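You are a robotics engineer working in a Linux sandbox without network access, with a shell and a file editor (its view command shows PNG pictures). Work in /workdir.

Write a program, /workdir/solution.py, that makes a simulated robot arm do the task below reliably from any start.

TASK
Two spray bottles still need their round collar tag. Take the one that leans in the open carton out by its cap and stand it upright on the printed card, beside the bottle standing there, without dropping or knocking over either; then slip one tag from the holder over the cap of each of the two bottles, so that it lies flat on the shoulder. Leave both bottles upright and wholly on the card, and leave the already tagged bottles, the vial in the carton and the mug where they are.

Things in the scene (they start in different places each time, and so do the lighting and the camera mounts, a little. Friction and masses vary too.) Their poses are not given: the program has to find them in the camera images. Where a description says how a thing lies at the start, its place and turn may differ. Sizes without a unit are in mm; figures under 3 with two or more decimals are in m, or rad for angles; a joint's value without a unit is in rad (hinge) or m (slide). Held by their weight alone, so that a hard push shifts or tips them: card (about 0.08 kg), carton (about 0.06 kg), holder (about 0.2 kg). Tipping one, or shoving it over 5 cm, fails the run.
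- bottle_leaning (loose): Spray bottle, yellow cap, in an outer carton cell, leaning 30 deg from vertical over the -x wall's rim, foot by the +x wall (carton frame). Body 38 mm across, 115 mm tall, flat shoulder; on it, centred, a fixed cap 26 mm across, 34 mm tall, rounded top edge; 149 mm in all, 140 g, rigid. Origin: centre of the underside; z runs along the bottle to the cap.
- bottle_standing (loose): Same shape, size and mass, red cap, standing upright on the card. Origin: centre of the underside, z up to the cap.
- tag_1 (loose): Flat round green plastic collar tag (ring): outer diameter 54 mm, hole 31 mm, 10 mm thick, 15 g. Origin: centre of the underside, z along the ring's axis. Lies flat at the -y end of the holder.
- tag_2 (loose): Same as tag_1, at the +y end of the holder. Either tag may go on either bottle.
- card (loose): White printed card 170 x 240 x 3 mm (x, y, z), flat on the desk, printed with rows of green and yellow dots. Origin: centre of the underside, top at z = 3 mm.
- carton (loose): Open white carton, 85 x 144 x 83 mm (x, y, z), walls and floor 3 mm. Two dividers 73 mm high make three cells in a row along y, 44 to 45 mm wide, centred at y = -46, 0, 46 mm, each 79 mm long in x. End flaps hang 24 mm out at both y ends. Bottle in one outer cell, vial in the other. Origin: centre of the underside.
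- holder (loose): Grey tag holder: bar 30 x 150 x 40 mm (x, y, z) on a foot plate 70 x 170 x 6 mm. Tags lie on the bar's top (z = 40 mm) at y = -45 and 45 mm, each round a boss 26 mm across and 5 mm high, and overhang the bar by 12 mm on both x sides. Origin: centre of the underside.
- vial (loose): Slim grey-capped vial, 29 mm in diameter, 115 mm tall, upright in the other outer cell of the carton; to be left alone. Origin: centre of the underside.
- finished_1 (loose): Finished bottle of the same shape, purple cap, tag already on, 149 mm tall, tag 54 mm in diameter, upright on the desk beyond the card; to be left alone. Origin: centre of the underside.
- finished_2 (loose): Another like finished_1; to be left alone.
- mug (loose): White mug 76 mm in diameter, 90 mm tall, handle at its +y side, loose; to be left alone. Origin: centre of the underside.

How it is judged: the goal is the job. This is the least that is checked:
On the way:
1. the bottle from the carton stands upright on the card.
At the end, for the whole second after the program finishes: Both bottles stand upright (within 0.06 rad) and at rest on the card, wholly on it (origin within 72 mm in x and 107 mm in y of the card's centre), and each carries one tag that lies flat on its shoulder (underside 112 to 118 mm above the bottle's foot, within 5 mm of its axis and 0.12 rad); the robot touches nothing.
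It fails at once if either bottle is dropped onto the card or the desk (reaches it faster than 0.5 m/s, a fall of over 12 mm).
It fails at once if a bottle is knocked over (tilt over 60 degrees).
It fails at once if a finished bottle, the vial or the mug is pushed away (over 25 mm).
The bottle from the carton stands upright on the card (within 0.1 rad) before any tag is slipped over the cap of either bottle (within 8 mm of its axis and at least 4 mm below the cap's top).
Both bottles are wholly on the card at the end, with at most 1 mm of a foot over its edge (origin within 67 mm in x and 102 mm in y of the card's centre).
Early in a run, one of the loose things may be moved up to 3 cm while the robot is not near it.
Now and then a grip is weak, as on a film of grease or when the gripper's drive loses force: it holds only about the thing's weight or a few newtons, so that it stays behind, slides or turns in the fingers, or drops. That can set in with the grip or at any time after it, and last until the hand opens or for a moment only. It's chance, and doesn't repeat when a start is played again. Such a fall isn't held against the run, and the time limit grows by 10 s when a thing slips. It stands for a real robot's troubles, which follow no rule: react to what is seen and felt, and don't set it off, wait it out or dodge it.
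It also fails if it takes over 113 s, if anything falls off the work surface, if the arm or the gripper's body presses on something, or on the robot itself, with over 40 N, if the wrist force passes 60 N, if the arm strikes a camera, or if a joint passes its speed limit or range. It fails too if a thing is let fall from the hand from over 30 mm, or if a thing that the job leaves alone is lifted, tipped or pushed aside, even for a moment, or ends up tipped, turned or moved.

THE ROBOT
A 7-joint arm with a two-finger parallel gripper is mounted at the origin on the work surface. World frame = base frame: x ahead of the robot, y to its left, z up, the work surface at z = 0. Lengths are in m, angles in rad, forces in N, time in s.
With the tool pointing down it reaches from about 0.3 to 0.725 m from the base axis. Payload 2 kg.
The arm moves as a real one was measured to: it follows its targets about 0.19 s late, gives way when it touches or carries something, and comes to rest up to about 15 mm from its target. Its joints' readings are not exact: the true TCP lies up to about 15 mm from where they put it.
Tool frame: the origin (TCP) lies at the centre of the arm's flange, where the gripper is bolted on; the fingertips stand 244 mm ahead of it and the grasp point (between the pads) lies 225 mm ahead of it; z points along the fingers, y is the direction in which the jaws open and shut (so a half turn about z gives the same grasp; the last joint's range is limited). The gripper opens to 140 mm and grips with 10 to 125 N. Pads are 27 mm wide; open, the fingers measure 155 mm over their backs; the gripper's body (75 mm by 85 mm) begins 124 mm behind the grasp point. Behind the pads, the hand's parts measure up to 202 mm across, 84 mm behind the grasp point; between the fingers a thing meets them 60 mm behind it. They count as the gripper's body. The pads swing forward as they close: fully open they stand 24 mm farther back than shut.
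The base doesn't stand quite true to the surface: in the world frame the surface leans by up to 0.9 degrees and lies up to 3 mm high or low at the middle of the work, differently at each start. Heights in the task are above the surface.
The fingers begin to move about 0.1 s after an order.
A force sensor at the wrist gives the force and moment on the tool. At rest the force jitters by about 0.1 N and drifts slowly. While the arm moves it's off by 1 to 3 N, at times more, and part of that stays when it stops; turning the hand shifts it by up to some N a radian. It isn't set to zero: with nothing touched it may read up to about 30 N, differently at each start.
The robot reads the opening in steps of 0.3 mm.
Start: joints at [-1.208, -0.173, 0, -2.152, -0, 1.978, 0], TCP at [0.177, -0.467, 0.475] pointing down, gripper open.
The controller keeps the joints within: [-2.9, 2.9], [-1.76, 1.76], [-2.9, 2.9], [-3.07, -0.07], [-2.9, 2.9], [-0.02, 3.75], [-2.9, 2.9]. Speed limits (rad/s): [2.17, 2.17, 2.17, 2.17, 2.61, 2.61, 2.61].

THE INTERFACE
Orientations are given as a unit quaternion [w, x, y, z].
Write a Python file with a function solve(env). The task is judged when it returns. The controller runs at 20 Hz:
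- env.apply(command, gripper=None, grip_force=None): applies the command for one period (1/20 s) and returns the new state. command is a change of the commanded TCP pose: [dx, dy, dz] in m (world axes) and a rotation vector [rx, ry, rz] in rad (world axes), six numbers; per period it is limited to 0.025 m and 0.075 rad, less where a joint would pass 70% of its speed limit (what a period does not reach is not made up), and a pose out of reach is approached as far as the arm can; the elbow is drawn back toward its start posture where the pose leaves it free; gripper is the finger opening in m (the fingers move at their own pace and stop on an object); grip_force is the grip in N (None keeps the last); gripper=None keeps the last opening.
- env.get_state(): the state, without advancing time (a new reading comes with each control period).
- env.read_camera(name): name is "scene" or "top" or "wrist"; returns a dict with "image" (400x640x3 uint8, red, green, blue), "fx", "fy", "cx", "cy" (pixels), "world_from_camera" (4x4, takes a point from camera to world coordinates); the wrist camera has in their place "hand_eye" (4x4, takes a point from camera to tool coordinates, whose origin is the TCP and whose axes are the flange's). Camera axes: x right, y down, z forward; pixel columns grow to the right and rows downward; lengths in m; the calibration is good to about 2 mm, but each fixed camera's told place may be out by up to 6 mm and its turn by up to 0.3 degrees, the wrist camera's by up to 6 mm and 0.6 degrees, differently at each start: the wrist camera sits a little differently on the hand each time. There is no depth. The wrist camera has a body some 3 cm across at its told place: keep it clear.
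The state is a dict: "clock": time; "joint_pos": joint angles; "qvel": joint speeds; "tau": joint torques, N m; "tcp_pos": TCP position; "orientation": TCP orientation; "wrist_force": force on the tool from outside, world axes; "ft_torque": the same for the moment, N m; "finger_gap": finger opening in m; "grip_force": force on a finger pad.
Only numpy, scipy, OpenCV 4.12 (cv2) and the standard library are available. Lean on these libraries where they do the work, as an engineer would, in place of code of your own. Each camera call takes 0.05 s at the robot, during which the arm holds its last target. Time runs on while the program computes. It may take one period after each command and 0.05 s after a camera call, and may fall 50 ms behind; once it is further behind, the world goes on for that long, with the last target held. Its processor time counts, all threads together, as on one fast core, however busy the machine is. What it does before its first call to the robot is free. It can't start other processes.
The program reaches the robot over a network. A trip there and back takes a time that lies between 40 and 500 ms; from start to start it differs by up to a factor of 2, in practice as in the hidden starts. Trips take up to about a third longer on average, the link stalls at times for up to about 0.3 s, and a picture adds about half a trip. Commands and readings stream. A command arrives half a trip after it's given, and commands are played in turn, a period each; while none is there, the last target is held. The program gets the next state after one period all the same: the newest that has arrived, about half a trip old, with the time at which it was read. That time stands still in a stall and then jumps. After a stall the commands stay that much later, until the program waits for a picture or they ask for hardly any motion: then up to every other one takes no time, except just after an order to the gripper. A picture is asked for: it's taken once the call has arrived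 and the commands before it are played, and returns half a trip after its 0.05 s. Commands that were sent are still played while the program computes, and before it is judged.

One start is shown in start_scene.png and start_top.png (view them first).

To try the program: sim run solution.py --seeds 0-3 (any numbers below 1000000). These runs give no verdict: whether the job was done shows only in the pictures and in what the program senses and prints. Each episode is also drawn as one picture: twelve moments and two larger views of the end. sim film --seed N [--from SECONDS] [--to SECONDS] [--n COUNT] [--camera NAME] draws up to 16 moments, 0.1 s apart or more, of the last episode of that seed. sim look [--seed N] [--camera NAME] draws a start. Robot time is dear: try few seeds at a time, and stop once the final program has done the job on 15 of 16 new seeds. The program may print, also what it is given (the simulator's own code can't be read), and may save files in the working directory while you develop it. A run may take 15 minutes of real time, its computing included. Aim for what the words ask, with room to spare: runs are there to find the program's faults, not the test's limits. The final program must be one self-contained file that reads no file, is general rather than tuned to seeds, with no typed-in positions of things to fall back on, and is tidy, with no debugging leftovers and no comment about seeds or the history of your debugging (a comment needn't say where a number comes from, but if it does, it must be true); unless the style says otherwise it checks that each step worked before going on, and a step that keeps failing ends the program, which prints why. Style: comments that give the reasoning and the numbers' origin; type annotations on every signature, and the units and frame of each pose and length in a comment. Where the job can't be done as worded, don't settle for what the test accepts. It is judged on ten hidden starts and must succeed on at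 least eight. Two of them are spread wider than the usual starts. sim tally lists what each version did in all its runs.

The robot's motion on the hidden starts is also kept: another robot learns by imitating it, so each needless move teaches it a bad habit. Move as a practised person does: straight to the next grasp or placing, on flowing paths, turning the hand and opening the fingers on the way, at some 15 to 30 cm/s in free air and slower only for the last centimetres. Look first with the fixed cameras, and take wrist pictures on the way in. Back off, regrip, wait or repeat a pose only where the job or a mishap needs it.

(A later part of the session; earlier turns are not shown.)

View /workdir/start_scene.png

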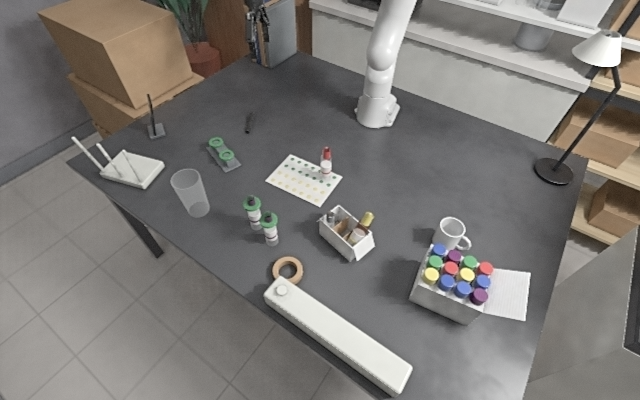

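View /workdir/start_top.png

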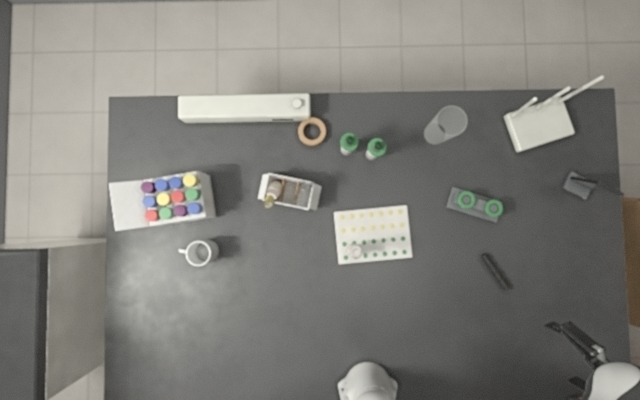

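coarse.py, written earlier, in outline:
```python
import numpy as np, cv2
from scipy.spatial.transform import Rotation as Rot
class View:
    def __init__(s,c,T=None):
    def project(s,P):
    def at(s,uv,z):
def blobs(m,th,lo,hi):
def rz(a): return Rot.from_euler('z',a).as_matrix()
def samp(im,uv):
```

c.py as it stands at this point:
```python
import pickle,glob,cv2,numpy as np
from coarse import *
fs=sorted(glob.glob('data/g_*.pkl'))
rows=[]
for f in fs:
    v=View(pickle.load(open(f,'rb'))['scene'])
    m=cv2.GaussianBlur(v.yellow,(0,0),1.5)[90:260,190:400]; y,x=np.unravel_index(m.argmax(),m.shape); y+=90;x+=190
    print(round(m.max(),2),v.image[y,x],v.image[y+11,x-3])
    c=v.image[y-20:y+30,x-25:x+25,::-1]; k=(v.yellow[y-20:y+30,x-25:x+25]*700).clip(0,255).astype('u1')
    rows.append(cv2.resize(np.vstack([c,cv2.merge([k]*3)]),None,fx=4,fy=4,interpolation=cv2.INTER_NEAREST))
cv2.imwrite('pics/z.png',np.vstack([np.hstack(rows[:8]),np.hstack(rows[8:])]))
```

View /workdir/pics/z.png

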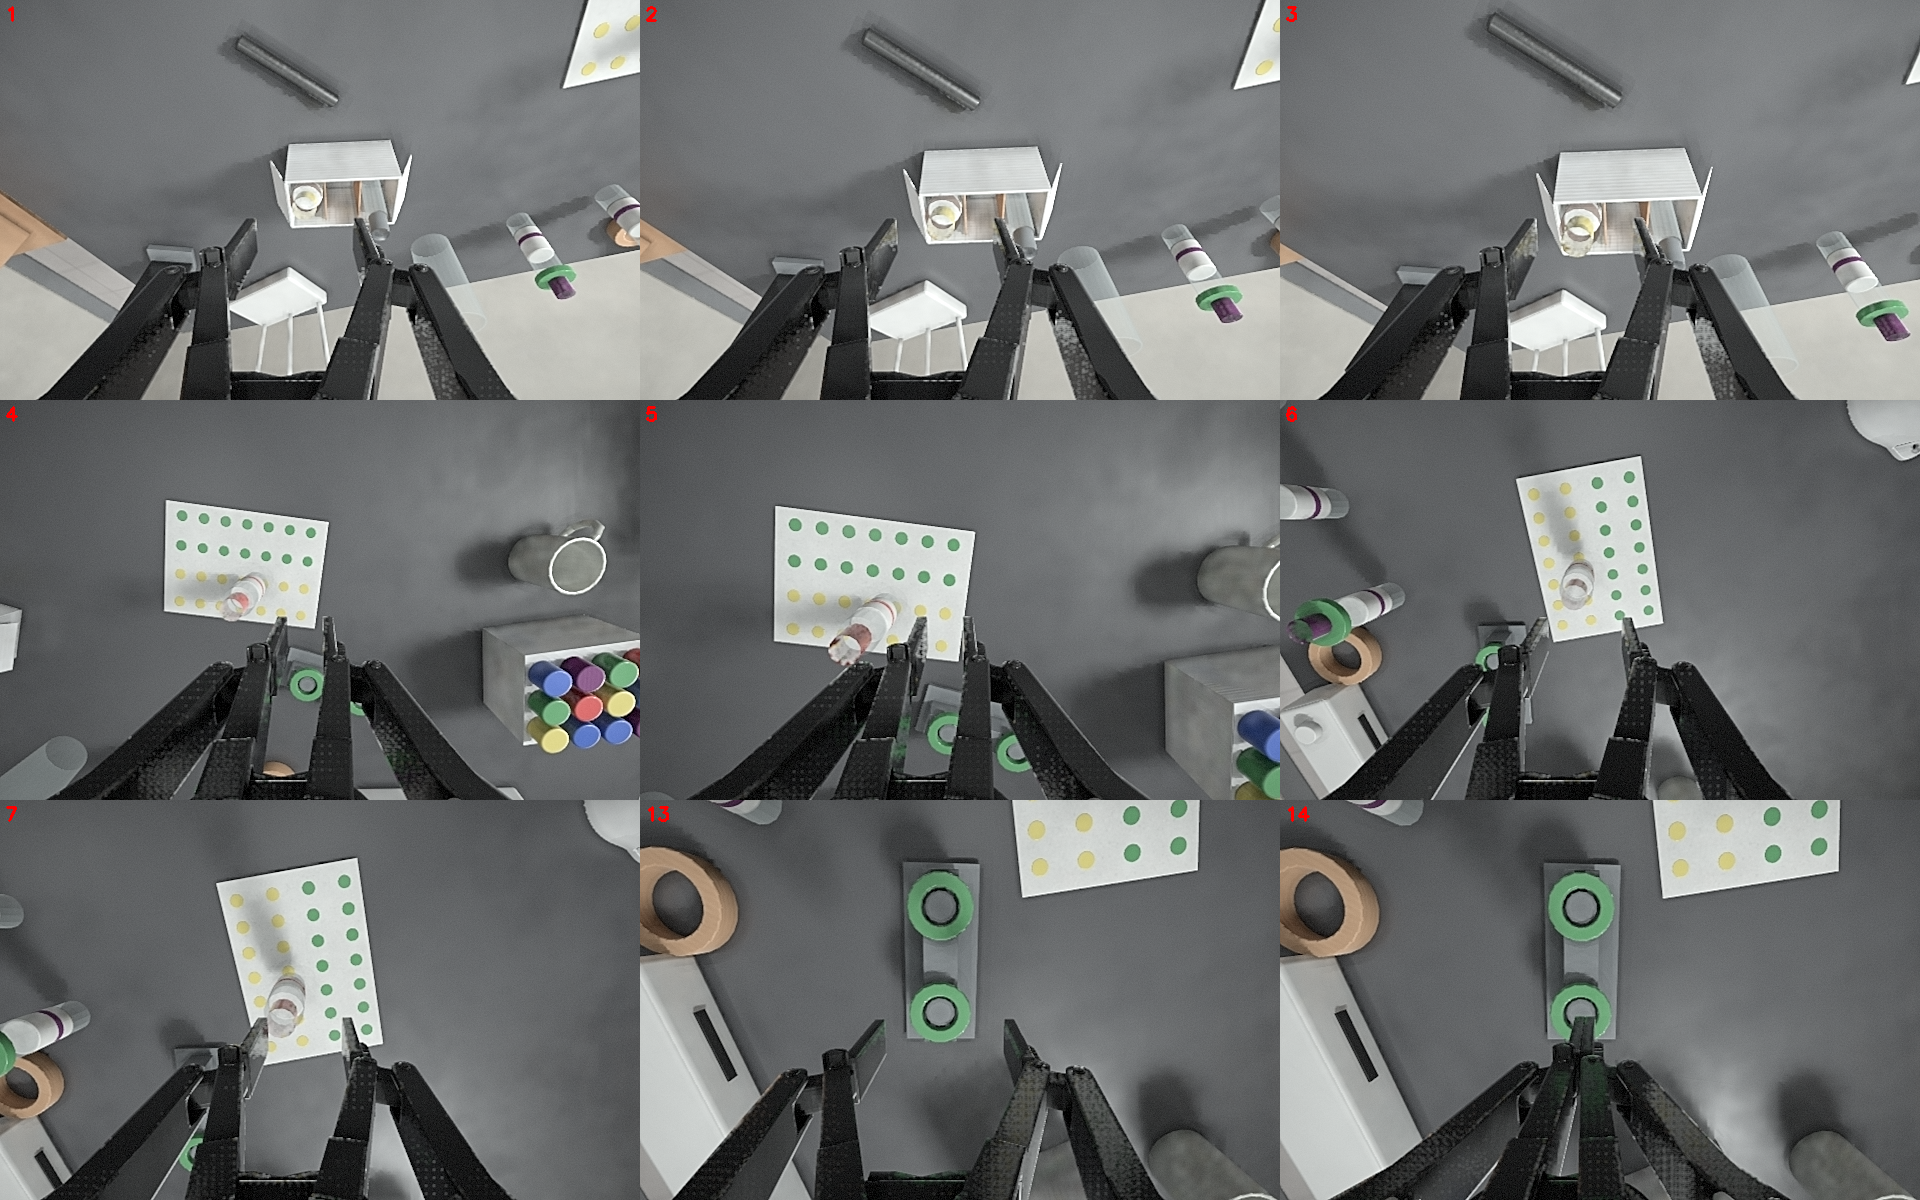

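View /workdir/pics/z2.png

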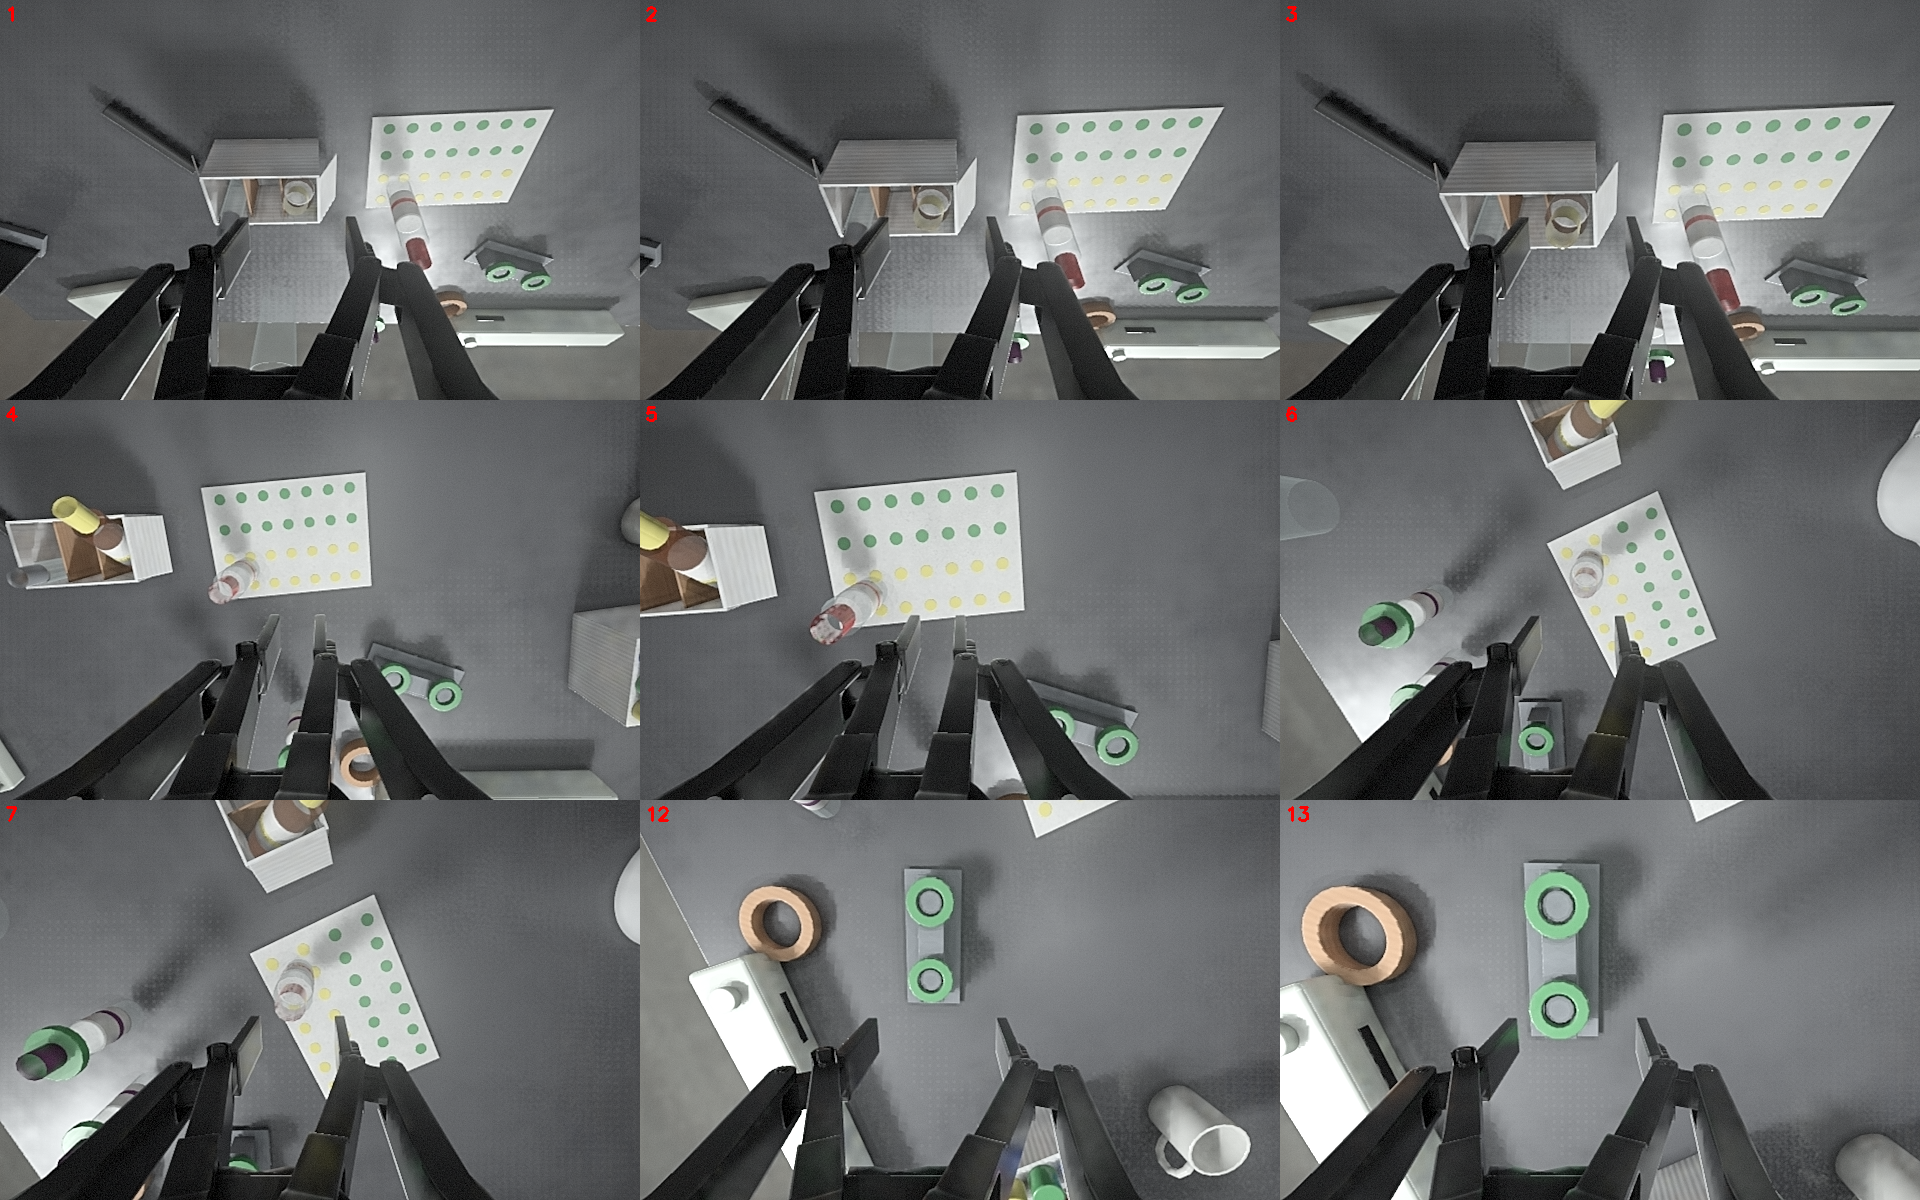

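```bash
cd /workdir; cat > c.py <<'E'
import pickle,cv2,numpy as np
from coarse import *
A=[[l[2] for l in pickle.load(open(f,'rb')) if l[0]=='c' and l[1]=='wrist'] for f in ('data/ex_1799217762876.pkl','data/ex_1799217764059.pkl')]
S=[(0,3,300,225),(1,3,285,220),(0,5,220,230),(1,5,205,215),(0,7,287,205),(1,7,295,190),(1,2,420,240),(1,4,85,130),(0,13,300,210),(0,4,243,195)]
o=[]
for a,i,x,y in S:
    v=View(A[a][i],np.eye(4)); sl=np.s_[y-54:y+54,x-40:x+40]
    k=(np.stack([v.yellow,v.green,v.red],-1)[sl]*900).clip(0,255).astype('u1')
    o.append(cv2.resize(np.vstack([v.image[sl][:,:,::-1],k]),None,fx=4,fy=4,interpolation=cv2.INTER_CUBIC))
cv2.imwrite('pics/z.png',np.vstack([np.hstack(o[:5]),np.hstack(o[5:])]))
E
python3 c.py
```

View /workdir/pics/z.png

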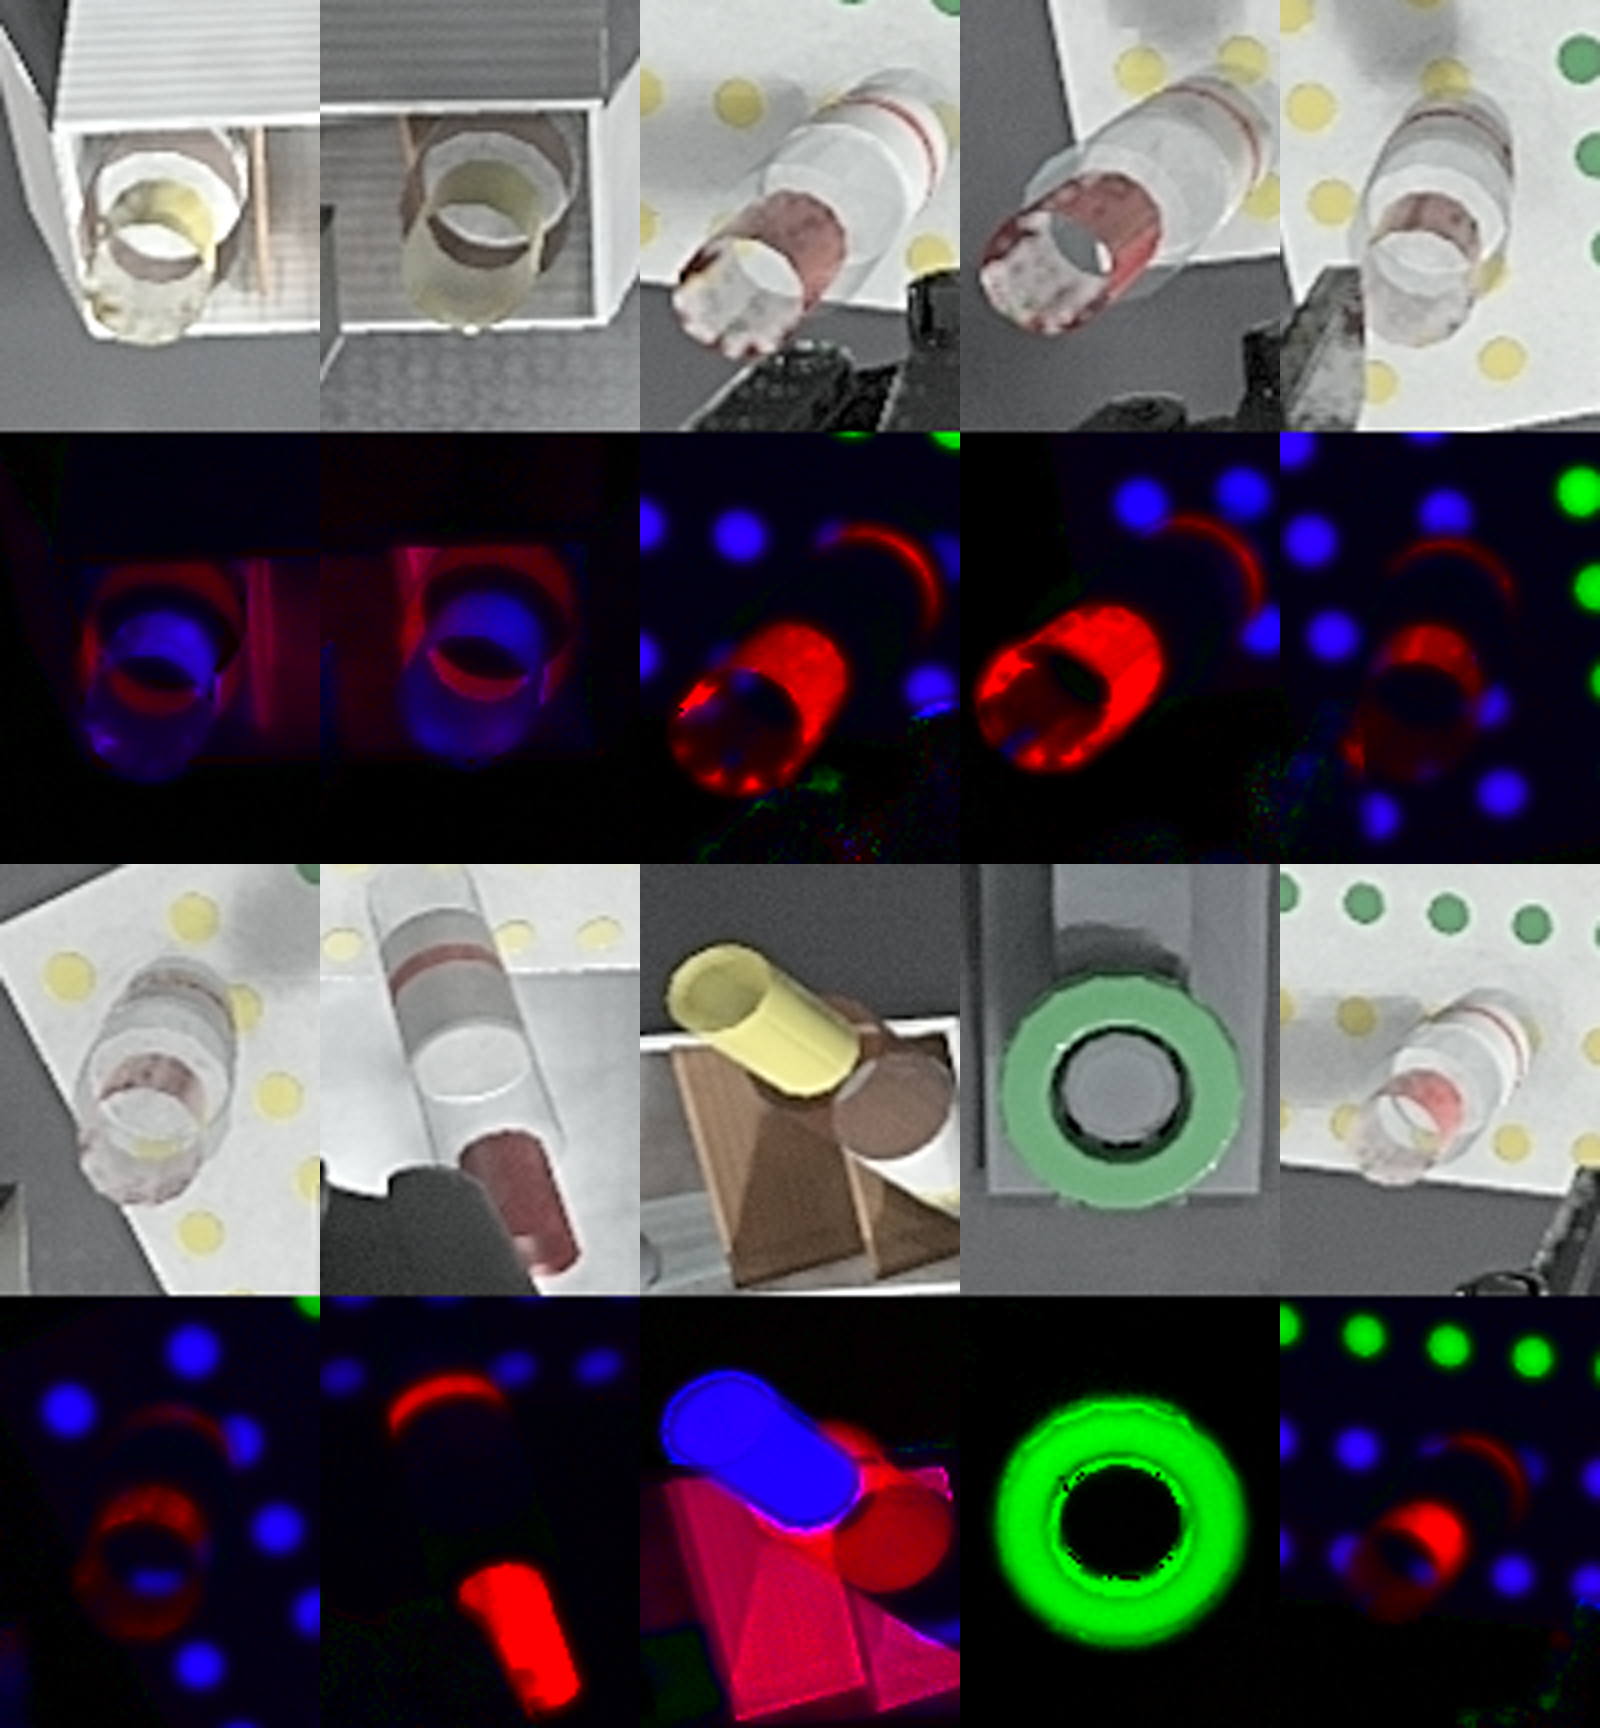

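```bash
cd /workdir; cat > c.py <<'E'
import pickle,cv2,numpy as np
from coarse import *
np.set_printoptions(precision=2,suppress=True,linewidth=200)
L=pickle.load(open('data/ex_1799217762876.pkl','rb'))
R_of=lambda s:Rot.from_quat(s['orientation'],scalar_first=True)
s0=L[0][4]; p=s0['tcp_pos'].copy(); R=R_of(s0); k=0
for l in L:
    if l[0]=='c': print('CAM',l[1],l[4]['clock'],l[3]['clock']); continue
    p=p+l[1][:3]; R=Rot.from_rotvec(l[1][3:])*R; s=l[3]; k+=1
    g=p+R.apply([0,0,.225]); gm=s['tcp_pos']+R_of(s).apply([0,0,.225])
    if (k<110 and k%2==0) or 345<k<440: print(k,round(s['clock'],3),g*1000,(gm-g)*1000,np.degrees((R_of(s)*R.inv()).as_rotvec()),s['wrist_force'],round(s['finger_gap']*1000,1))
E
python3 c.py
```

```bash
cd /workdir; cat > pnp.py <<'E'
import pickle,cv2,numpy as np
from coarse import *
from scipy.optimize import least_squares
np.set_printoptions(precision=2,suppress=True,linewidth=200)
def Tof(s):
    T=np.eye(4); T[:3,:3]=Rot.from_quat(s['orientation'],scalar_first=True).as_matrix(); T[:3,3]=s['tcp_pos']; return T
def dots(v):
    out=[]
    for m,th in((v.green,.1),(v.yellow,.1)):
        n,l,st,ce=cv2.connectedComponentsWithStats((m>th).astype('u1'))
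        for i in range(1,n):
            x,y,w,h,a=st[i]
            if 30<a<330 and a>.68*w*h and .7<w/h<1.4 and x>3 and y>3:
                sl=np.s_[y-3:y+h+3,x-3:x+w+3]; W=np.clip(m[sl]/m[sl].max()-.3,0,.4); M=cv2.moments(W)
                out.append((x-3+M['m10']/M['m00'],y-3+M['m01']/M['m00']))
    return np.array(out)
for f,c0 in(('data/ex_1799217762876.pkl',None),('data/ex_1799217764059.pkl',None)):
    L=[l for l in pickle.load(open(f,'rb')) if l[0]=='c']
    top=View(L[0][2])
    P=np.array([top.at(c,.003) for c,a in blobs(top.green,.05,4,60)]); P=P[(abs(P[:,0]-.45)<.1)&(abs(P[:,1]-.05)<.2)]
    (cx,cy),(w,h),an=cv2.minAreaRect((P[:,:2]*1000).astype('f4')); print(len(P),cx,cy,w,h,an)
    an=np.radians((an+45)%90-45); c=np.array([cx,cy,3])/1000+rz(an)@[.042,0,0]
    G=np.array([(a*.042,b*.031,0) for a in(-1.5,-.5,.5,1.5) for b in range(-3,4)])
    for i,l in enumerate(L[2:]):
        v=View(l[2],Tof(l[3])@l[2]['hand_eye']); D=dots(v)
        if len(D)<8: continue
        def mod(x,G=G): return v.project(Rot.from_rotvec(x[3:6]).apply(G*[x[6],1,1])+x[:3])
        best=None
        for dx in np.arange(-.015,.016,.005):
          for dy in np.arange(-.015,.016,.005):
            x=np.r_[c+[dx,dy,0],0,0,an,1]; d=np.linalg.norm(mod(x)[:,None]-D[None],axis=2).min(1); s=np.minimum(d,6).sum()
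            if best is None or s<best[0]: best=s,x
        x=best[1]
        for th in(8,4,1.0):
            d=np.linalg.norm(mod(x)[:,None]-D[None],axis=2); j=d.argmin(1); ok=d.min(1)<th
            if ok.sum()<8: break
            r=least_squares(lambda x:(mod(x)[ok]-D[j[ok]]).ravel(),x,loss='soft_l1',f_scale=.3); x=r.x
        else:
            # card outline in card frame
            Rm=Rot.from_rotvec(x[3:6]); e=[]
            for ax,sg,h in((0,1,.085),(0,-1,.085),(1,1,.12),(1,-1,.12)):
                t=np.linspace(-.05,.05,21); u=np.linspace(h-.01,h+.01,101); Q=np.zeros((21,101,3)); Q[...,ax]=sg*u[None]; Q[...,1-ax]=t[:,None]
                pr=samp(v.gray,v.project(Q@Rm.as_matrix().T+x[:3])); g=cv2.blur(pr,(5,1)); e.append(np.median(u[np.diff(g,axis=1).argmin(1)])+.0001)
            print(i,ok.sum(),'rms',round(np.sqrt(np.mean(r.fun**2)),3),x[:3]*1000,np.degrees(x[3:6]),round(x[6]*42,2),np.array(e)*1000)
E
python3 pnp.py
```

```text
CAM top 0.0 0.2333
CAM scene 0.2333 0.5333
CAM wrist 0.5917 0.8917
2 0.983 [ 179.31 -467.24  250.61] [-1.61 -0.61  0.25] [ 0.16  0.17 -0.37] [  7.29  13.87 -23.36] 140.0
4 1.092 [ 183.95 -465.49  249.93] [-6.24 -2.36  0.93] [ 0.64  0.64 -1.41] [  7.34  14.04 -23.39] 140.0
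6 1.175 [ 191.31 -462.66  248.91] [-13.61  -5.19   1.94] [ 1.38  1.4  -3.06] [  7.32  13.63 -23.53] 140.0
8 1.283 [ 201.14 -458.79  247.69] [-23.18  -8.96   3.16] [ 2.35  2.4  -5.2 ] [  6.96  13.7  -23.37] 115.7
10 1.383 [ 213.15 -453.89  246.4 ] [-33.7  -13.3    4.44] [ 3.51  3.63 -7.47] [  7.02  14.54 -23.61] 90.7
12 1.483 [ 227.06 -448.    245.16] [-43.33 -19.36   5.06] [ 4.45  4.9  -9.37] [  6.85  14.01 -22.92] 70.5
14 1.6 [ 242.55 -441.14  244.08] [-48.85 -25.63   4.02] [  5.01   5.73 -10.61] [  6.82  14.84 -23.25] 70.2
16 1.692 [ 259.27 -433.34  243.25] [-54.99 -30.95   2.87] [  5.69   6.48 -12.05] [  6.65  13.27 -24.36] 70.2
18 1.792 [ 276.83 -424.69  242.72] [-59.41 -35.33   1.68] [  6.19   7.   -13.09] [  5.42  14.34 -24.27] 70.2
20 1.892 [ 294.84 -415.31  242.53] [-62.43 -39.13   0.63] [  6.5    7.3  -13.79] [  8.01  13.99 -23.4 ] 70.2
22 1.992 [ 312.87 -405.36  242.68] [-64.   -42.1   -0.42] [  6.67   7.45 -14.16] [  6.76  14.49 -23.64] 70.2
24 2.092 [ 330.48 -395.08  243.12] [-64.09 -44.17  -1.53] [  6.69   7.46 -14.23] [  6.34  14.21 -24.08] 70.2
26 2.192 [ 347.24 -384.74  243.81] [-62.75 -45.27  -2.68] [  6.58   7.34 -14.  ] [  5.17  14.11 -24.25] 70.2
28 2.3 [ 362.74 -374.67  244.65] [-58.46 -44.44  -3.76] [  6.21   6.95 -13.17] [  5.84  15.44 -23.02] 70.2
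30 2.383 [ 376.56 -365.25  245.57] [-57.19 -44.98  -4.64] [  6.1    6.87 -12.95] [  4.92  13.   -25.2 ] 70.2
32 2.492 [ 388.32 -356.9   246.48] [-49.86 -41.39  -5.24] [  5.43   6.25 -11.53] [  4.31  13.82 -25.26] 70.2
34 2.592 [ 397.67 -350.04  247.27] [-42.55 -37.14  -5.52] [  4.75   5.66 -10.11] [  4.52  13.57 -24.29] 70.2
36 2.692 [ 404.24 -345.08  247.87] [-34.04 -31.38  -5.45] [ 3.95  4.92 -8.39] [  4.91  13.82 -24.89] 70.2
38 2.792 [ 407.7  -342.43  248.2 ] [-24.55 -24.3   -5.02] [ 3.06  4.03 -6.38] [  6.1   14.26 -25.77] 70.2
40 2.892 [ 408.15 -342.08  248.24] [-14.42 -16.3   -4.36] [ 2.09  3.05 -4.18] [  5.56  12.44 -24.03] 70.2
42 2.992 [ 408.15 -342.08  248.24] [-6.41 -9.63 -3.81] [ 1.32  2.26 -2.37] [  5.23  12.49 -24.71] 70.2
44 3.092 [ 408.15 -342.08  248.24] [-1.21 -4.96 -3.5 ] [ 0.82  1.74 -1.14] [  5.79  14.98 -24.61] 70.2
46 3.183 [ 408.15 -342.08  248.24] [ 0.9  -2.73 -3.41] [ 0.6   1.52 -0.55] [  5.31  13.16 -25.26] 70.2
48 3.292 [ 408.15 -342.08  248.24] [ 1.25 -2.21 -3.26] [ 0.51  1.43 -0.3 ] [  5.11  13.24 -24.8 ] 70.2
50 3.392 [ 408.15 -342.08  248.24] [ 1.01 -2.53 -3.01] [ 0.51  1.36 -0.25] [  4.97  13.   -24.51] 70.2
52 3.492 [ 408.15 -342.08  248.24] [ 0.88 -2.81 -2.83] [ 0.53  1.3  -0.25] [  4.82  13.31 -24.63] 70.2
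54 3.592 [ 408.15 -342.08  248.24] [ 0.99 -2.81 -2.73] [ 0.56  1.24 -0.25] [  4.71  13.46 -24.74] 70.2
56 3.692 [ 408.15 -342.08  248.24] [ 1.22 -2.66 -2.67] [ 0.59  1.19 -0.23] [  4.87  13.12 -24.85] 70.2
58 3.8 [ 408.15 -342.08  248.24] [ 1.47 -2.48 -2.63] [ 0.61  1.14 -0.22] [  5.    13.12 -24.85] 70.2
CAM wrist 3.8333 4.1667
60 4.225 [ 408.7  -342.28  247.23] [ 1.55 -1.87 -1.51] [ 0.73  0.96 -0.18] [  5.02  13.18 -24.71] 70.2
62 4.317 [ 412.44 -343.64  240.33] [-2.15 -0.46  5.39] [ 0.74  0.95 -0.18] [  5.01  13.56 -24.85] 70.2
64 4.417 [ 418.3  -345.77  229.53] [-7.98  1.7  16.19] [ 0.74  0.95 -0.17] [  4.99  13.57 -24.83] 70.2
66 4.525 [ 424.58 -348.06  217.95] [-14.12   3.89  27.7 ] [ 0.69  0.9  -0.18] [  5.06  13.58 -24.66] 70.2
68 4.625 [ 429.6  -349.88  208.71] [-18.45   5.55  35.82] [ 0.45  0.76 -0.21] [  4.91  12.89 -24.19] 70.2
70 4.725 [ 431.64 -350.63  204.94] [-18.18   6.1   35.07] [ 0.16  0.58 -0.23] [  4.93  13.43 -24.  ] 70.2
72 4.825 [ 431.64 -350.63  204.94] [-13.79   5.85  26.67] [ 0.06  0.41 -0.2 ] [  5.13  13.41 -25.24] 70.2
74 4.925 [ 431.64 -350.63  204.94] [-8.76  5.14 15.87] [ 0.09  0.41 -0.14] [  5.64  13.59 -24.26] 70.2
76 5.025 [ 431.64 -350.63  204.94] [-5.6   4.6   5.06] [ 0.19  0.67 -0.09] [  5.83  13.03 -25.87] 70.2
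78 5.125 [ 431.64 -350.63  204.94] [-4.71  4.42 -2.13] [ 0.31  1.   -0.07] [  4.02  13.   -26.15] 70.2
80 5.233 [ 431.64 -350.63  204.94] [-4.71  4.18 -4.58] [ 0.37  1.12 -0.07] [  5.06  12.82 -24.8 ] 70.2
82 5.325 [ 431.64 -350.63  204.94] [-4.59  3.68 -4.12] [ 0.36  1.07 -0.1 ] [  4.91  13.29 -25.07] 70.2
84 5.425 [ 431.64 -350.63  204.94] [-4.27  3.05 -3.32] [ 0.33  0.99 -0.13] [  4.84  13.17 -24.71] 70.2
86 5.517 [ 431.64 -350.63  204.94] [-4.06  2.82 -2.95] [ 0.32  0.95 -0.14] [  4.77  12.87 -24.45] 70.2
88 5.625 [ 431.64 -350.63  204.94] [-3.93  2.86 -2.88] [ 0.34  0.92 -0.13] [  4.9   13.39 -24.7 ] 70.2
90 5.725 [ 431.64 -350.63  204.94] [-3.84  2.98 -2.88] [ 0.36  0.91 -0.12] [  5.17  12.96 -24.58] 70.2
CAM wrist 5.725 6.0333
92 6.142 [ 433.6  -351.34  201.34] [-5.6   3.94  0.68] [ 0.43  0.86 -0.11] [  5.08  13.25 -24.83] 70.2
94 6.25 [ 438.26 -353.04  192.75] [-10.24   5.66   9.27] [ 0.43  0.85 -0.11] [  5.07  13.26 -24.85] 70.2
96 6.342 [ 443.82 -355.06  182.49] [-15.78   7.71  19.52] [ 0.43  0.85 -0.11] [  5.18  13.18 -25.01] 70.2
98 6.433 [ 448.48 -356.76  173.9 ] [-19.99   9.27  28.15] [ 0.39  0.79 -0.1 ] [  4.6   13.18 -24.57] 70.2
100 6.542 [ 450.44 -357.47  170.3 ] [-19.42   9.48  29.67] [ 0.29  0.48 -0.11] [  4.2   12.54 -23.95] 70.2
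102 6.642 [ 450.44 -357.47  170.3 ] [-15.68   9.17  23.21] [ 0.26  0.24 -0.09] [  5.18  13.07 -23.98] 70.2
104 6.742 [ 450.44 -357.47  170.3 ] [-11.51   8.86  13.62] [ 0.33  0.23 -0.02] [  4.89  13.17 -24.54] 70.2
106 6.833 [ 450.44 -357.47  170.3 ] [-8.23  8.24  5.05] [0.41 0.45 0.05] [  5.7   12.84 -25.07] 70.2
108 6.942 [ 450.44 -357.47  170.3 ] [-5.75  7.11 -1.35] [0.5  0.76 0.09] [  5.29  13.51 -24.96] 70.2
CAM wrist 7.5417 7.85
CAM wrist 13.05 13.3917
CAM wrist 15.2417 15.5583
CAM wrist 19.0083 19.3417
346 20.158 [460.33 109.86 205.  ] [-0.76  2.75 19.52] [ 0.47  0.51 -0.79] [  4.3    7.37 -23.58] 54.0
347 20.208 [460.33 109.86 205.  ] [-1.18  2.55 13.12] [ 0.42  0.63 -0.78] [  3.32   8.8  -23.63] 54.0
348 20.242 [460.33 109.86 205.  ] [-1.47  2.42  9.4 ] [ 0.38  0.71 -0.78] [  3.42   8.48 -24.69] 54.0
349 20.308 [460.33 109.86 205.  ] [-2.04  2.16  3.69] [ 0.3   0.88 -0.77] [  4.41   9.52 -24.91] 54.0
350 20.358 [460.33 109.86 205.  ] [-2.36  2.01  1.13] [ 0.26  0.99 -0.77] [  3.58   8.49 -24.77] 54.0
351 20.408 [460.33 109.86 205.  ] [-2.5   1.92 -0.11] [ 0.23  1.05 -0.77] [  4.18   9.07 -24.16] 54.0
352 20.458 [460.33 109.86 205.  ] [-2.48  1.88 -0.35] [ 0.22  1.06 -0.76] [  4.48   8.72 -23.89] 54.0
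353 20.5 [460.33 109.86 205.  ] [-2.35  1.87 -0.32] [ 0.22  1.04 -0.76] [  4.6    8.59 -23.6 ] 54.0
354 20.55 [460.33 109.86 205.  ] [-2.24  1.86 -0.29] [ 0.21  1.02 -0.76] [  4.44   8.59 -23.53] 54.0
355 20.608 [460.33 109.86 205.  ] [-2.15  1.83 -0.26] [ 0.21  1.   -0.76] [  4.66   8.76 -23.44] 54.0
356 20.658 [460.33 109.86 205.  ] [-2.1   1.8  -0.25] [ 0.2   0.99 -0.76] [  4.57   8.73 -23.89] 54.0
357 20.7 [460.33 109.86 205.  ] [-2.08  1.79 -0.24] [ 0.2   0.99 -0.75] [  4.7    8.82 -23.77] 54.0
358 20.75 [460.33 109.86 205.  ] [-2.06  1.75 -0.24] [ 0.19  0.99 -0.75] [  4.63   8.72 -23.51] 54.0
359 20.792 [460.33 109.86 205.  ] [-2.05  1.73 -0.24] [ 0.18  0.98 -0.75] [  4.61   8.59 -23.68] 54.0
360 20.858 [460.33 109.86 205.  ] [-2.03  1.68 -0.23] [ 0.18  0.98 -0.75] [  4.66   8.61 -23.45] 54.0
361 20.908 [460.33 109.86 205.  ] [-2.02  1.65 -0.22] [ 0.17  0.98 -0.74] [  4.55   8.83 -23.68] 54.0
362 20.958 [460.33 109.86 205.  ] [-2.01  1.62 -0.23] [ 0.16  0.98 -0.74] [  4.67   8.76 -23.49] 54.0
363 21.008 [460.33 109.86 205.  ] [-2.01  1.59 -0.22] [ 0.16  0.97 -0.74] [  4.33   8.86 -23.65] 54.0
CAM wrist 21.0083 21.3333
364 21.383 [460.48 109.86 205.  ] [-2.1   1.39 -0.21] [ 0.11  0.96 -0.73] [  4.39   8.96 -23.64] 54.0
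365 21.433 [460.85 109.86 205.  ] [-2.47  1.38 -0.21] [ 0.11  0.96 -0.73] [  4.4    8.8  -23.58] 54.0
366 21.483 [461.33 109.86 205.  ] [-2.95  1.37 -0.2 ] [ 0.11  0.96 -0.73] [  4.45   8.91 -23.38] 54.0
367 21.525 [461.82 109.86 205.  ] [-3.43  1.36 -0.21] [ 0.11  0.96 -0.73] [  4.49   9.13 -23.49] 54.0
368 21.583 [462.19 109.86 205.  ] [-3.8   1.36 -0.21] [ 0.11  0.96 -0.73] [  4.38   8.93 -23.61] 54.0
369 21.633 [462.33 109.86 205.  ] [-3.94  1.35 -0.21] [ 0.11  0.96 -0.73] [  4.49   8.83 -23.57] 54.0
370 21.692 [462.33 109.86 205.  ] [-3.92  1.34 -0.2 ] [ 0.11  0.96 -0.73] [  4.31   9.02 -23.33] 54.0
371 21.733 [462.33 109.86 205.  ] [-3.86  1.32 -0.19] [ 0.11  0.95 -0.73] [  4.48   9.07 -23.54] 54.0
372 21.767 [462.33 109.86 205.  ] [-3.81  1.3  -0.18] [ 0.11  0.94 -0.72] [  4.69   9.39 -23.25] 54.0
373 21.833 [462.33 109.86 205.  ] [-3.63  1.22 -0.14] [ 0.11  0.91 -0.72] [  4.7    9.26 -23.35] 54.0
374 21.883 [462.33 109.86 205.  ] [-3.51  1.13 -0.11] [ 0.11  0.89 -0.72] [  4.45   8.96 -23.1 ] 54.0
375 21.925 [462.33 109.86 205.  ] [-3.42  1.06 -0.09] [ 0.11  0.88 -0.72] [  4.48   9.14 -23.12] 54.0
376 21.983 [462.33 109.86 205.  ] [-3.35  0.96 -0.08] [ 0.11  0.87 -0.72] [  4.29   9.03 -23.32] 54.0
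377 22.033 [462.33 109.86 205.  ] [-3.3   0.89 -0.07] [ 0.1   0.87 -0.72] [  4.43   9.1  -23.21] 54.0
378 22.083 [462.33 109.86 205.  ] [-3.29  0.85 -0.07] [ 0.1   0.86 -0.72] [  4.38   8.98 -23.16] 54.0
379 22.133 [462.33 109.86 205.  ] [-3.28  0.82 -0.06] [ 0.09  0.86 -0.72] [  4.36   9.   -23.33] 54.0
380 22.15 [462.33 109.86 205.  ] [-3.27  0.81 -0.06] [ 0.09  0.86 -0.72] [  4.13   9.16 -23.5 ] 54.0
381 22.15 [462.33 109.86 205.  ] [-3.27  0.81 -0.06] [ 0.09  0.86 -0.72] [  4.13   9.16 -23.5 ] 54.0
382 22.15 [462.33 109.86 205.  ] [-3.27  0.81 -0.06] [ 0.09  0.86 -0.72] [  4.13   9.16 -23.5 ] 54.0
383 22.15 [462.33 109.86 205.  ] [-3.27  0.81 -0.06] [ 0.09  0.86 -0.72] [  4.13   9.16 -23.5 ] 54.0
CAM wrist 22.15 22.8083
384 22.867 [462.48 109.86 205.  ] [-3.38  0.65 -0.05] [ 0.04  0.85 -0.7 ] [  4.76   9.33 -23.37] 54.0
385 22.917 [462.85 109.86 205.  ] [-3.75  0.64 -0.05] [ 0.04  0.85 -0.7 ] [  4.45   9.11 -23.41] 54.0
386 22.967 [463.33 109.86 205.  ] [-4.23  0.63 -0.05] [ 0.04  0.85 -0.7 ] [  4.25   8.9  -23.51] 54.0
387 23.017 [463.82 109.86 205.  ] [-4.71  0.63 -0.05] [ 0.04  0.85 -0.7 ] [  4.4    9.11 -23.22] 54.0
388 23.058 [464.19 109.86 205.  ] [-5.08  0.62 -0.05] [ 0.04  0.85 -0.7 ] [  4.28   9.01 -23.42] 54.0
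389 23.1 [464.33 109.86 205.  ] [-5.22  0.62 -0.05] [ 0.04  0.85 -0.7 ] [  4.35   9.27 -23.45] 54.0
390 23.167 [464.33 109.86 205.  ] [-5.19  0.61 -0.04] [ 0.04  0.84 -0.7 ] [  4.35   9.17 -23.52] 54.0
391 23.217 [464.33 109.86 205.  ] [-5.13  0.6  -0.03] [ 0.04  0.83 -0.7 ] [  4.28   9.3  -23.42] 54.0
392 23.267 [464.33 109.86 205.  ] [-5.04  0.57 -0.01] [ 0.04  0.82 -0.7 ] [  4.26   9.13 -23.5 ] 54.0
393 23.317 [464.33 109.86 205.  ] [-4.91  0.51  0.02] [ 0.05  0.8  -0.7 ] [  4.33   9.28 -23.43] 54.0
394 23.358 [464.33 109.86 205.  ] [-4.8   0.45  0.05] [ 0.05  0.78 -0.7 ] [  4.43   9.22 -23.45] 54.0
395 23.425 [464.33 109.86 205.  ] [-4.67  0.34  0.07] [ 0.05  0.76 -0.7 ] [  4.52   9.15 -23.4 ] 54.0
396 23.467 [464.33 109.86 205.  ] [-4.62  0.28  0.08] [ 0.05  0.76 -0.7 ] [  4.26   8.92 -23.49] 54.0
397 23.517 [464.33 109.86 205.  ] [-4.58  0.22  0.09] [ 0.05  0.75 -0.7 ] [  4.14   9.47 -23.47] 54.0
398 23.567 [464.33 109.86 205.  ] [-4.56  0.18  0.09] [ 0.04  0.75 -0.7 ] [  4.51   9.1  -23.47] 54.0
399 23.617 [464.33 109.86 205.  ] [-4.55  0.16  0.1 ] [ 0.04  0.75 -0.69] [  4.2    9.1  -23.54] 54.0
400 23.667 [464.33 109.86 205.  ] [-4.55  0.15  0.09] [ 0.04  0.75 -0.69] [  4.12   9.01 -23.58] 54.0
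401 23.717 [464.33 109.86 205.  ] [-4.54  0.14  0.1 ] [ 0.03  0.75 -0.69] [  4.17   9.22 -23.39] 54.0
402 23.767 [464.33 109.86 205.  ] [-4.54  0.14  0.1 ] [ 0.03  0.75 -0.69] [  4.28   9.03 -23.46] 54.0
403 23.808 [464.33 109.86 205.  ] [-4.54  0.14  0.1 ] [ 0.03  0.74 -0.69] [  4.2    9.09 -23.41] 54.0
CAM wrist 23.8083 24.0583
404 24.058 [464.33 110.08 205.  ] [-4.53 -0.14  0.1 ] [ 0.01  0.74 -0.68] [  4.25   8.99 -23.67] 54.0
405 24.058 [464.33 110.64 205.  ] [-4.53 -0.69  0.1 ] [ 0.01  0.74 -0.68] [  4.25   8.99 -23.67] 54.0
406 24.058 [464.33 111.36 205.  ] [-4.53 -1.42  0.1 ] [ 0.01  0.74 -0.68] [  4.25   8.99 -23.67] 54.0
407 24.342 [464.33 112.08 205.  ] [-4.51 -2.2   0.1 ] [ 0.    0.74 -0.68] [  4.33   8.72 -23.55] 54.0
408 24.392 [464.33 112.64 205.  ] [-4.51 -2.75  0.11] [ 0.    0.74 -0.68] [  4.41   9.04 -23.58] 54.0
409 24.442 [464.33 112.86 205.  ] [-4.51 -2.97  0.1 ] [ 0.    0.74 -0.68] [  4.37   9.03 -23.53] 54.0
410 24.492 [464.33 112.86 205.  ] [-4.51 -2.97  0.1 ] [ 0.    0.74 -0.68] [  4.52   8.98 -23.46] 54.0
411 24.55 [464.33 112.86 205.  ] [-4.52 -2.91  0.11] [-0.    0.74 -0.67] [  4.57   8.84 -23.66] 54.0
412 24.592 [464.33 112.86 205.  ] [-4.53 -2.8   0.11] [-0.    0.73 -0.66] [  4.56   9.02 -22.93] 54.0
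413 24.633 [464.33 112.86 205.  ] [-4.55 -2.59  0.12] [-0.01  0.73 -0.63] [  4.29   9.12 -23.69] 54.0
414 24.692 [464.33 112.86 205.  ] [-4.61 -2.17  0.13] [-0.02  0.72 -0.58] [  3.97   9.21 -23.44] 54.0
415 24.75 [464.33 112.86 205.  ] [-4.69 -1.65  0.15] [-0.03  0.71 -0.51] [  3.62   8.91 -23.65] 54.0
416 24.792 [464.33 112.86 205.  ] [-4.75 -1.3   0.15] [-0.04  0.7  -0.46] [  3.62   8.88 -23.43] 54.0
417 24.833 [464.33 112.86 205.  ] [-4.81 -1.01  0.16] [-0.05  0.69 -0.43] [  4.01   9.43 -23.66] 54.0
418 24.892 [464.33 112.86 205.  ] [-4.86 -0.73  0.17] [-0.05  0.69 -0.39] [  4.07   9.29 -23.65] 54.0
419 24.933 [464.33 112.86 205.  ] [-4.89 -0.63  0.17] [-0.06  0.69 -0.38] [  3.91   9.3  -23.53] 54.0
420 24.983 [464.33 112.86 205.  ] [-4.9  -0.58  0.17] [-0.06  0.69 -0.37] [  4.04   9.05 -23.45] 54.0
421 25.033 [464.33 112.86 205.  ] [-4.9  -0.58  0.16] [-0.06  0.69 -0.37] [  4.13   9.21 -23.54] 54.0
422 25.092 [464.33 112.86 205.  ] [-4.89 -0.61  0.17] [-0.06  0.69 -0.37] [  4.07   9.15 -23.77] 54.0
423 25.133 [464.33 112.86 205.  ] [-4.88 -0.64  0.16] [-0.06  0.69 -0.38] [  4.11   9.07 -23.55] 54.0
CAM wrist 25.1333 25.475
424 25.533 [464.04 112.64 205.  ] [-4.56 -0.53  0.17] [-0.07  0.69 -0.39] [  3.91   9.11 -23.39] 54.0
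425 25.567 [463.3  112.08 205.  ] [-3.82  0.03  0.16] [-0.07  0.69 -0.39] [  4.14   8.88 -23.9 ] 54.0
426 25.625 [462.33 111.36 205.  ] [-2.86  0.75  0.17] [-0.07  0.69 -0.39] [  4.06   8.86 -23.52] 54.0
427 25.675 [461.37 110.64 205.  ] [-1.89  1.48  0.17] [-0.07  0.69 -0.39] [  4.08   9.03 -23.57] 54.0
428 25.725 [460.63 110.08 205.  ] [-1.15  2.03  0.17] [-0.07  0.69 -0.39] [  3.97   8.93 -23.36] 54.0
429 25.775 [460.33 109.86 205.  ] [-0.85  2.24  0.17] [-0.07  0.69 -0.39] [  4.12   9.19 -23.49] 54.0
430 25.825 [460.33 109.86 205.  ] [-0.84  2.2   0.17] [-0.07  0.69 -0.4 ] [  3.87   8.98 -23.68] 54.0
431 25.867 [460.33 109.86 205.  ] [-0.82  2.12  0.17] [-0.07  0.69 -0.41] [  3.98   9.03 -23.53] 54.0
432 25.925 [460.33 109.86 205.  ] [-0.78  1.93  0.16] [-0.07  0.69 -0.43] [  4.08   8.95 -23.36] 54.0
433 25.967 [460.33 109.86 205.  ] [-0.73  1.73  0.17] [-0.07  0.69 -0.45] [  3.94   8.93 -23.17] 54.0
434 26.017 [460.33 109.86 205.  ] [-0.66  1.44  0.17] [-0.07  0.69 -0.49] [  3.98   8.87 -23.17] 54.0
435 26.075 [460.33 109.86 205.  ] [-0.58  1.11  0.16] [-0.07  0.69 -0.53] [  4.27   8.8  -23.11] 54.0
436 26.125 [460.33 109.86 205.  ] [-0.52  0.87  0.17] [-0.07  0.69 -0.56] [  4.47   8.78 -23.2 ] 54.0
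437 26.183 [460.33 109.86 205.  ] [-0.47  0.69  0.17] [-0.07  0.69 -0.58] [  4.19   8.85 -23.45] 54.0
438 26.208 [460.33 109.86 205.  ] [-0.46  0.64  0.17] [-0.07  0.69 -0.59] [  4.19   8.66 -23.46] 54.0
439 26.267 [460.33 109.86 205.  ] [-0.45  0.58  0.17] [-0.07  0.69 -0.6 ] [  4.13   8.71 -23.42] 54.0
CAM wrist 26.475 26.775
CAM wrist 29.6417 30.15
CAM wrist 32.05 32.4167
CAM wrist 33.7167 34.0333
```

```text
14 406.6834411621094 104.51417541503906 193.47593688964844 44.8682975769043 82.99409484863281
4 24 rms 0.045 [460.7   92.73  26.79] [-0.54 -1.21 -7.02] 42.64 [ 82.7  82.9 117.1 116.7]
5 22 rms 0.044 [459.37  95.71  23.33] [-0.5  -1.25 -6.79] 42.64 [ 82.5  82.7 117.1 116.5]
6 25 rms 0.039 [458.31  91.56  23.54] [-0.01 -1.57 -6.92] 42.66 [ 83.1  82.9 116.7 116.5]
7 23 rms 0.038 [456.84  92.58  22.04] [-0.06 -1.56 -6.8 ] 42.63 [ 82.7  82.9 116.7 116.3]
8 24 rms 0.134 [456.75  92.63  22.32] [-0.23 -1.62 -6.78] 42.57 [ 82.9  82.7 116.9 116.3]
9 24 rms 0.065 [456.79  92.65  22.15] [-0.23 -1.49 -6.79] 42.59 [ 82.9  82.9 116.9 116.3]
10 24 rms 0.129 [456.77  92.78  22.17] [-0.16 -1.54 -6.78] 42.6 [ 82.7  82.9 116.7 116.3]
11 24 rms 0.059 [456.79  92.7   22.11] [-0.17 -1.44 -6.78] 42.6 [ 83.1  82.9 116.9 116.3]
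12 9 rms 0.012 [463.76  98.37  18.93] [-0.21 -1.79 -7.05] 42.62 [ 75.1  75.1 116.9 110.1]
13 379.4558410644531 18.47425079345703 44.6628532409668 190.924560546875 6.30009126663208
1 21 rms 0.048 [420.26  22.34  16.19] [-1.01  0.75  5.7 ] 42.71 [ 83.1  82.5 120.1 117.5]
2 21 rms 0.052 [421.2   24.15  15.3 ] [-1.05  0.66  5.84] 42.7 [ 82.7  82.5 119.1 115.1]
3 18 rms 0.088 [422.56  25.99  13.6 ] [-0.87  0.8   6.07] 42.92 [ 83.7  82.9 122.3 117.3]
4 24 rms 0.142 [436.28  31.06  22.54] [-1.15 -0.01  5.81] 42.67 [ 82.7  82.7 116.9 117.7]
5 24 rms 0.142 [435.32  33.67  19.58] [-1.03 -0.21  6.04] 42.65 [ 82.5  82.3 118.9 117.5]
6 20 rms 0.162 [437.97  32.14  19.14] [-0.26 -0.42  5.8 ] 42.85 [ 83.1  82.9 119.7 116.5]
7 16 rms 0.114 [436.88  32.72  18.86] [-0.92 -0.13  6.02] 42.62 [ 83.1  82.5 117.7 116.5]
8 16 rms 0.146 [436.89  32.81  18.79] [-0.84 -0.18  6.01] 42.62 [ 83.1  82.5 118.5 116.7]
9 15 rms 0.031 [436.9   32.7   19.32] [-1.12 -0.25  6.01] 42.56 [ 82.9  82.5 120.3 116.3]
10 16 rms 0.107 [436.96  33.05  18.84] [-0.79 -0.19  6.01] 42.62 [ 83.1  82.5 119.5 116.5]
11 15 rms 0.027 [436.89  32.77  19.28] [-1.04 -0.24  6.01] 42.58 [ 82.9  82.5 117.1 116.3]
```

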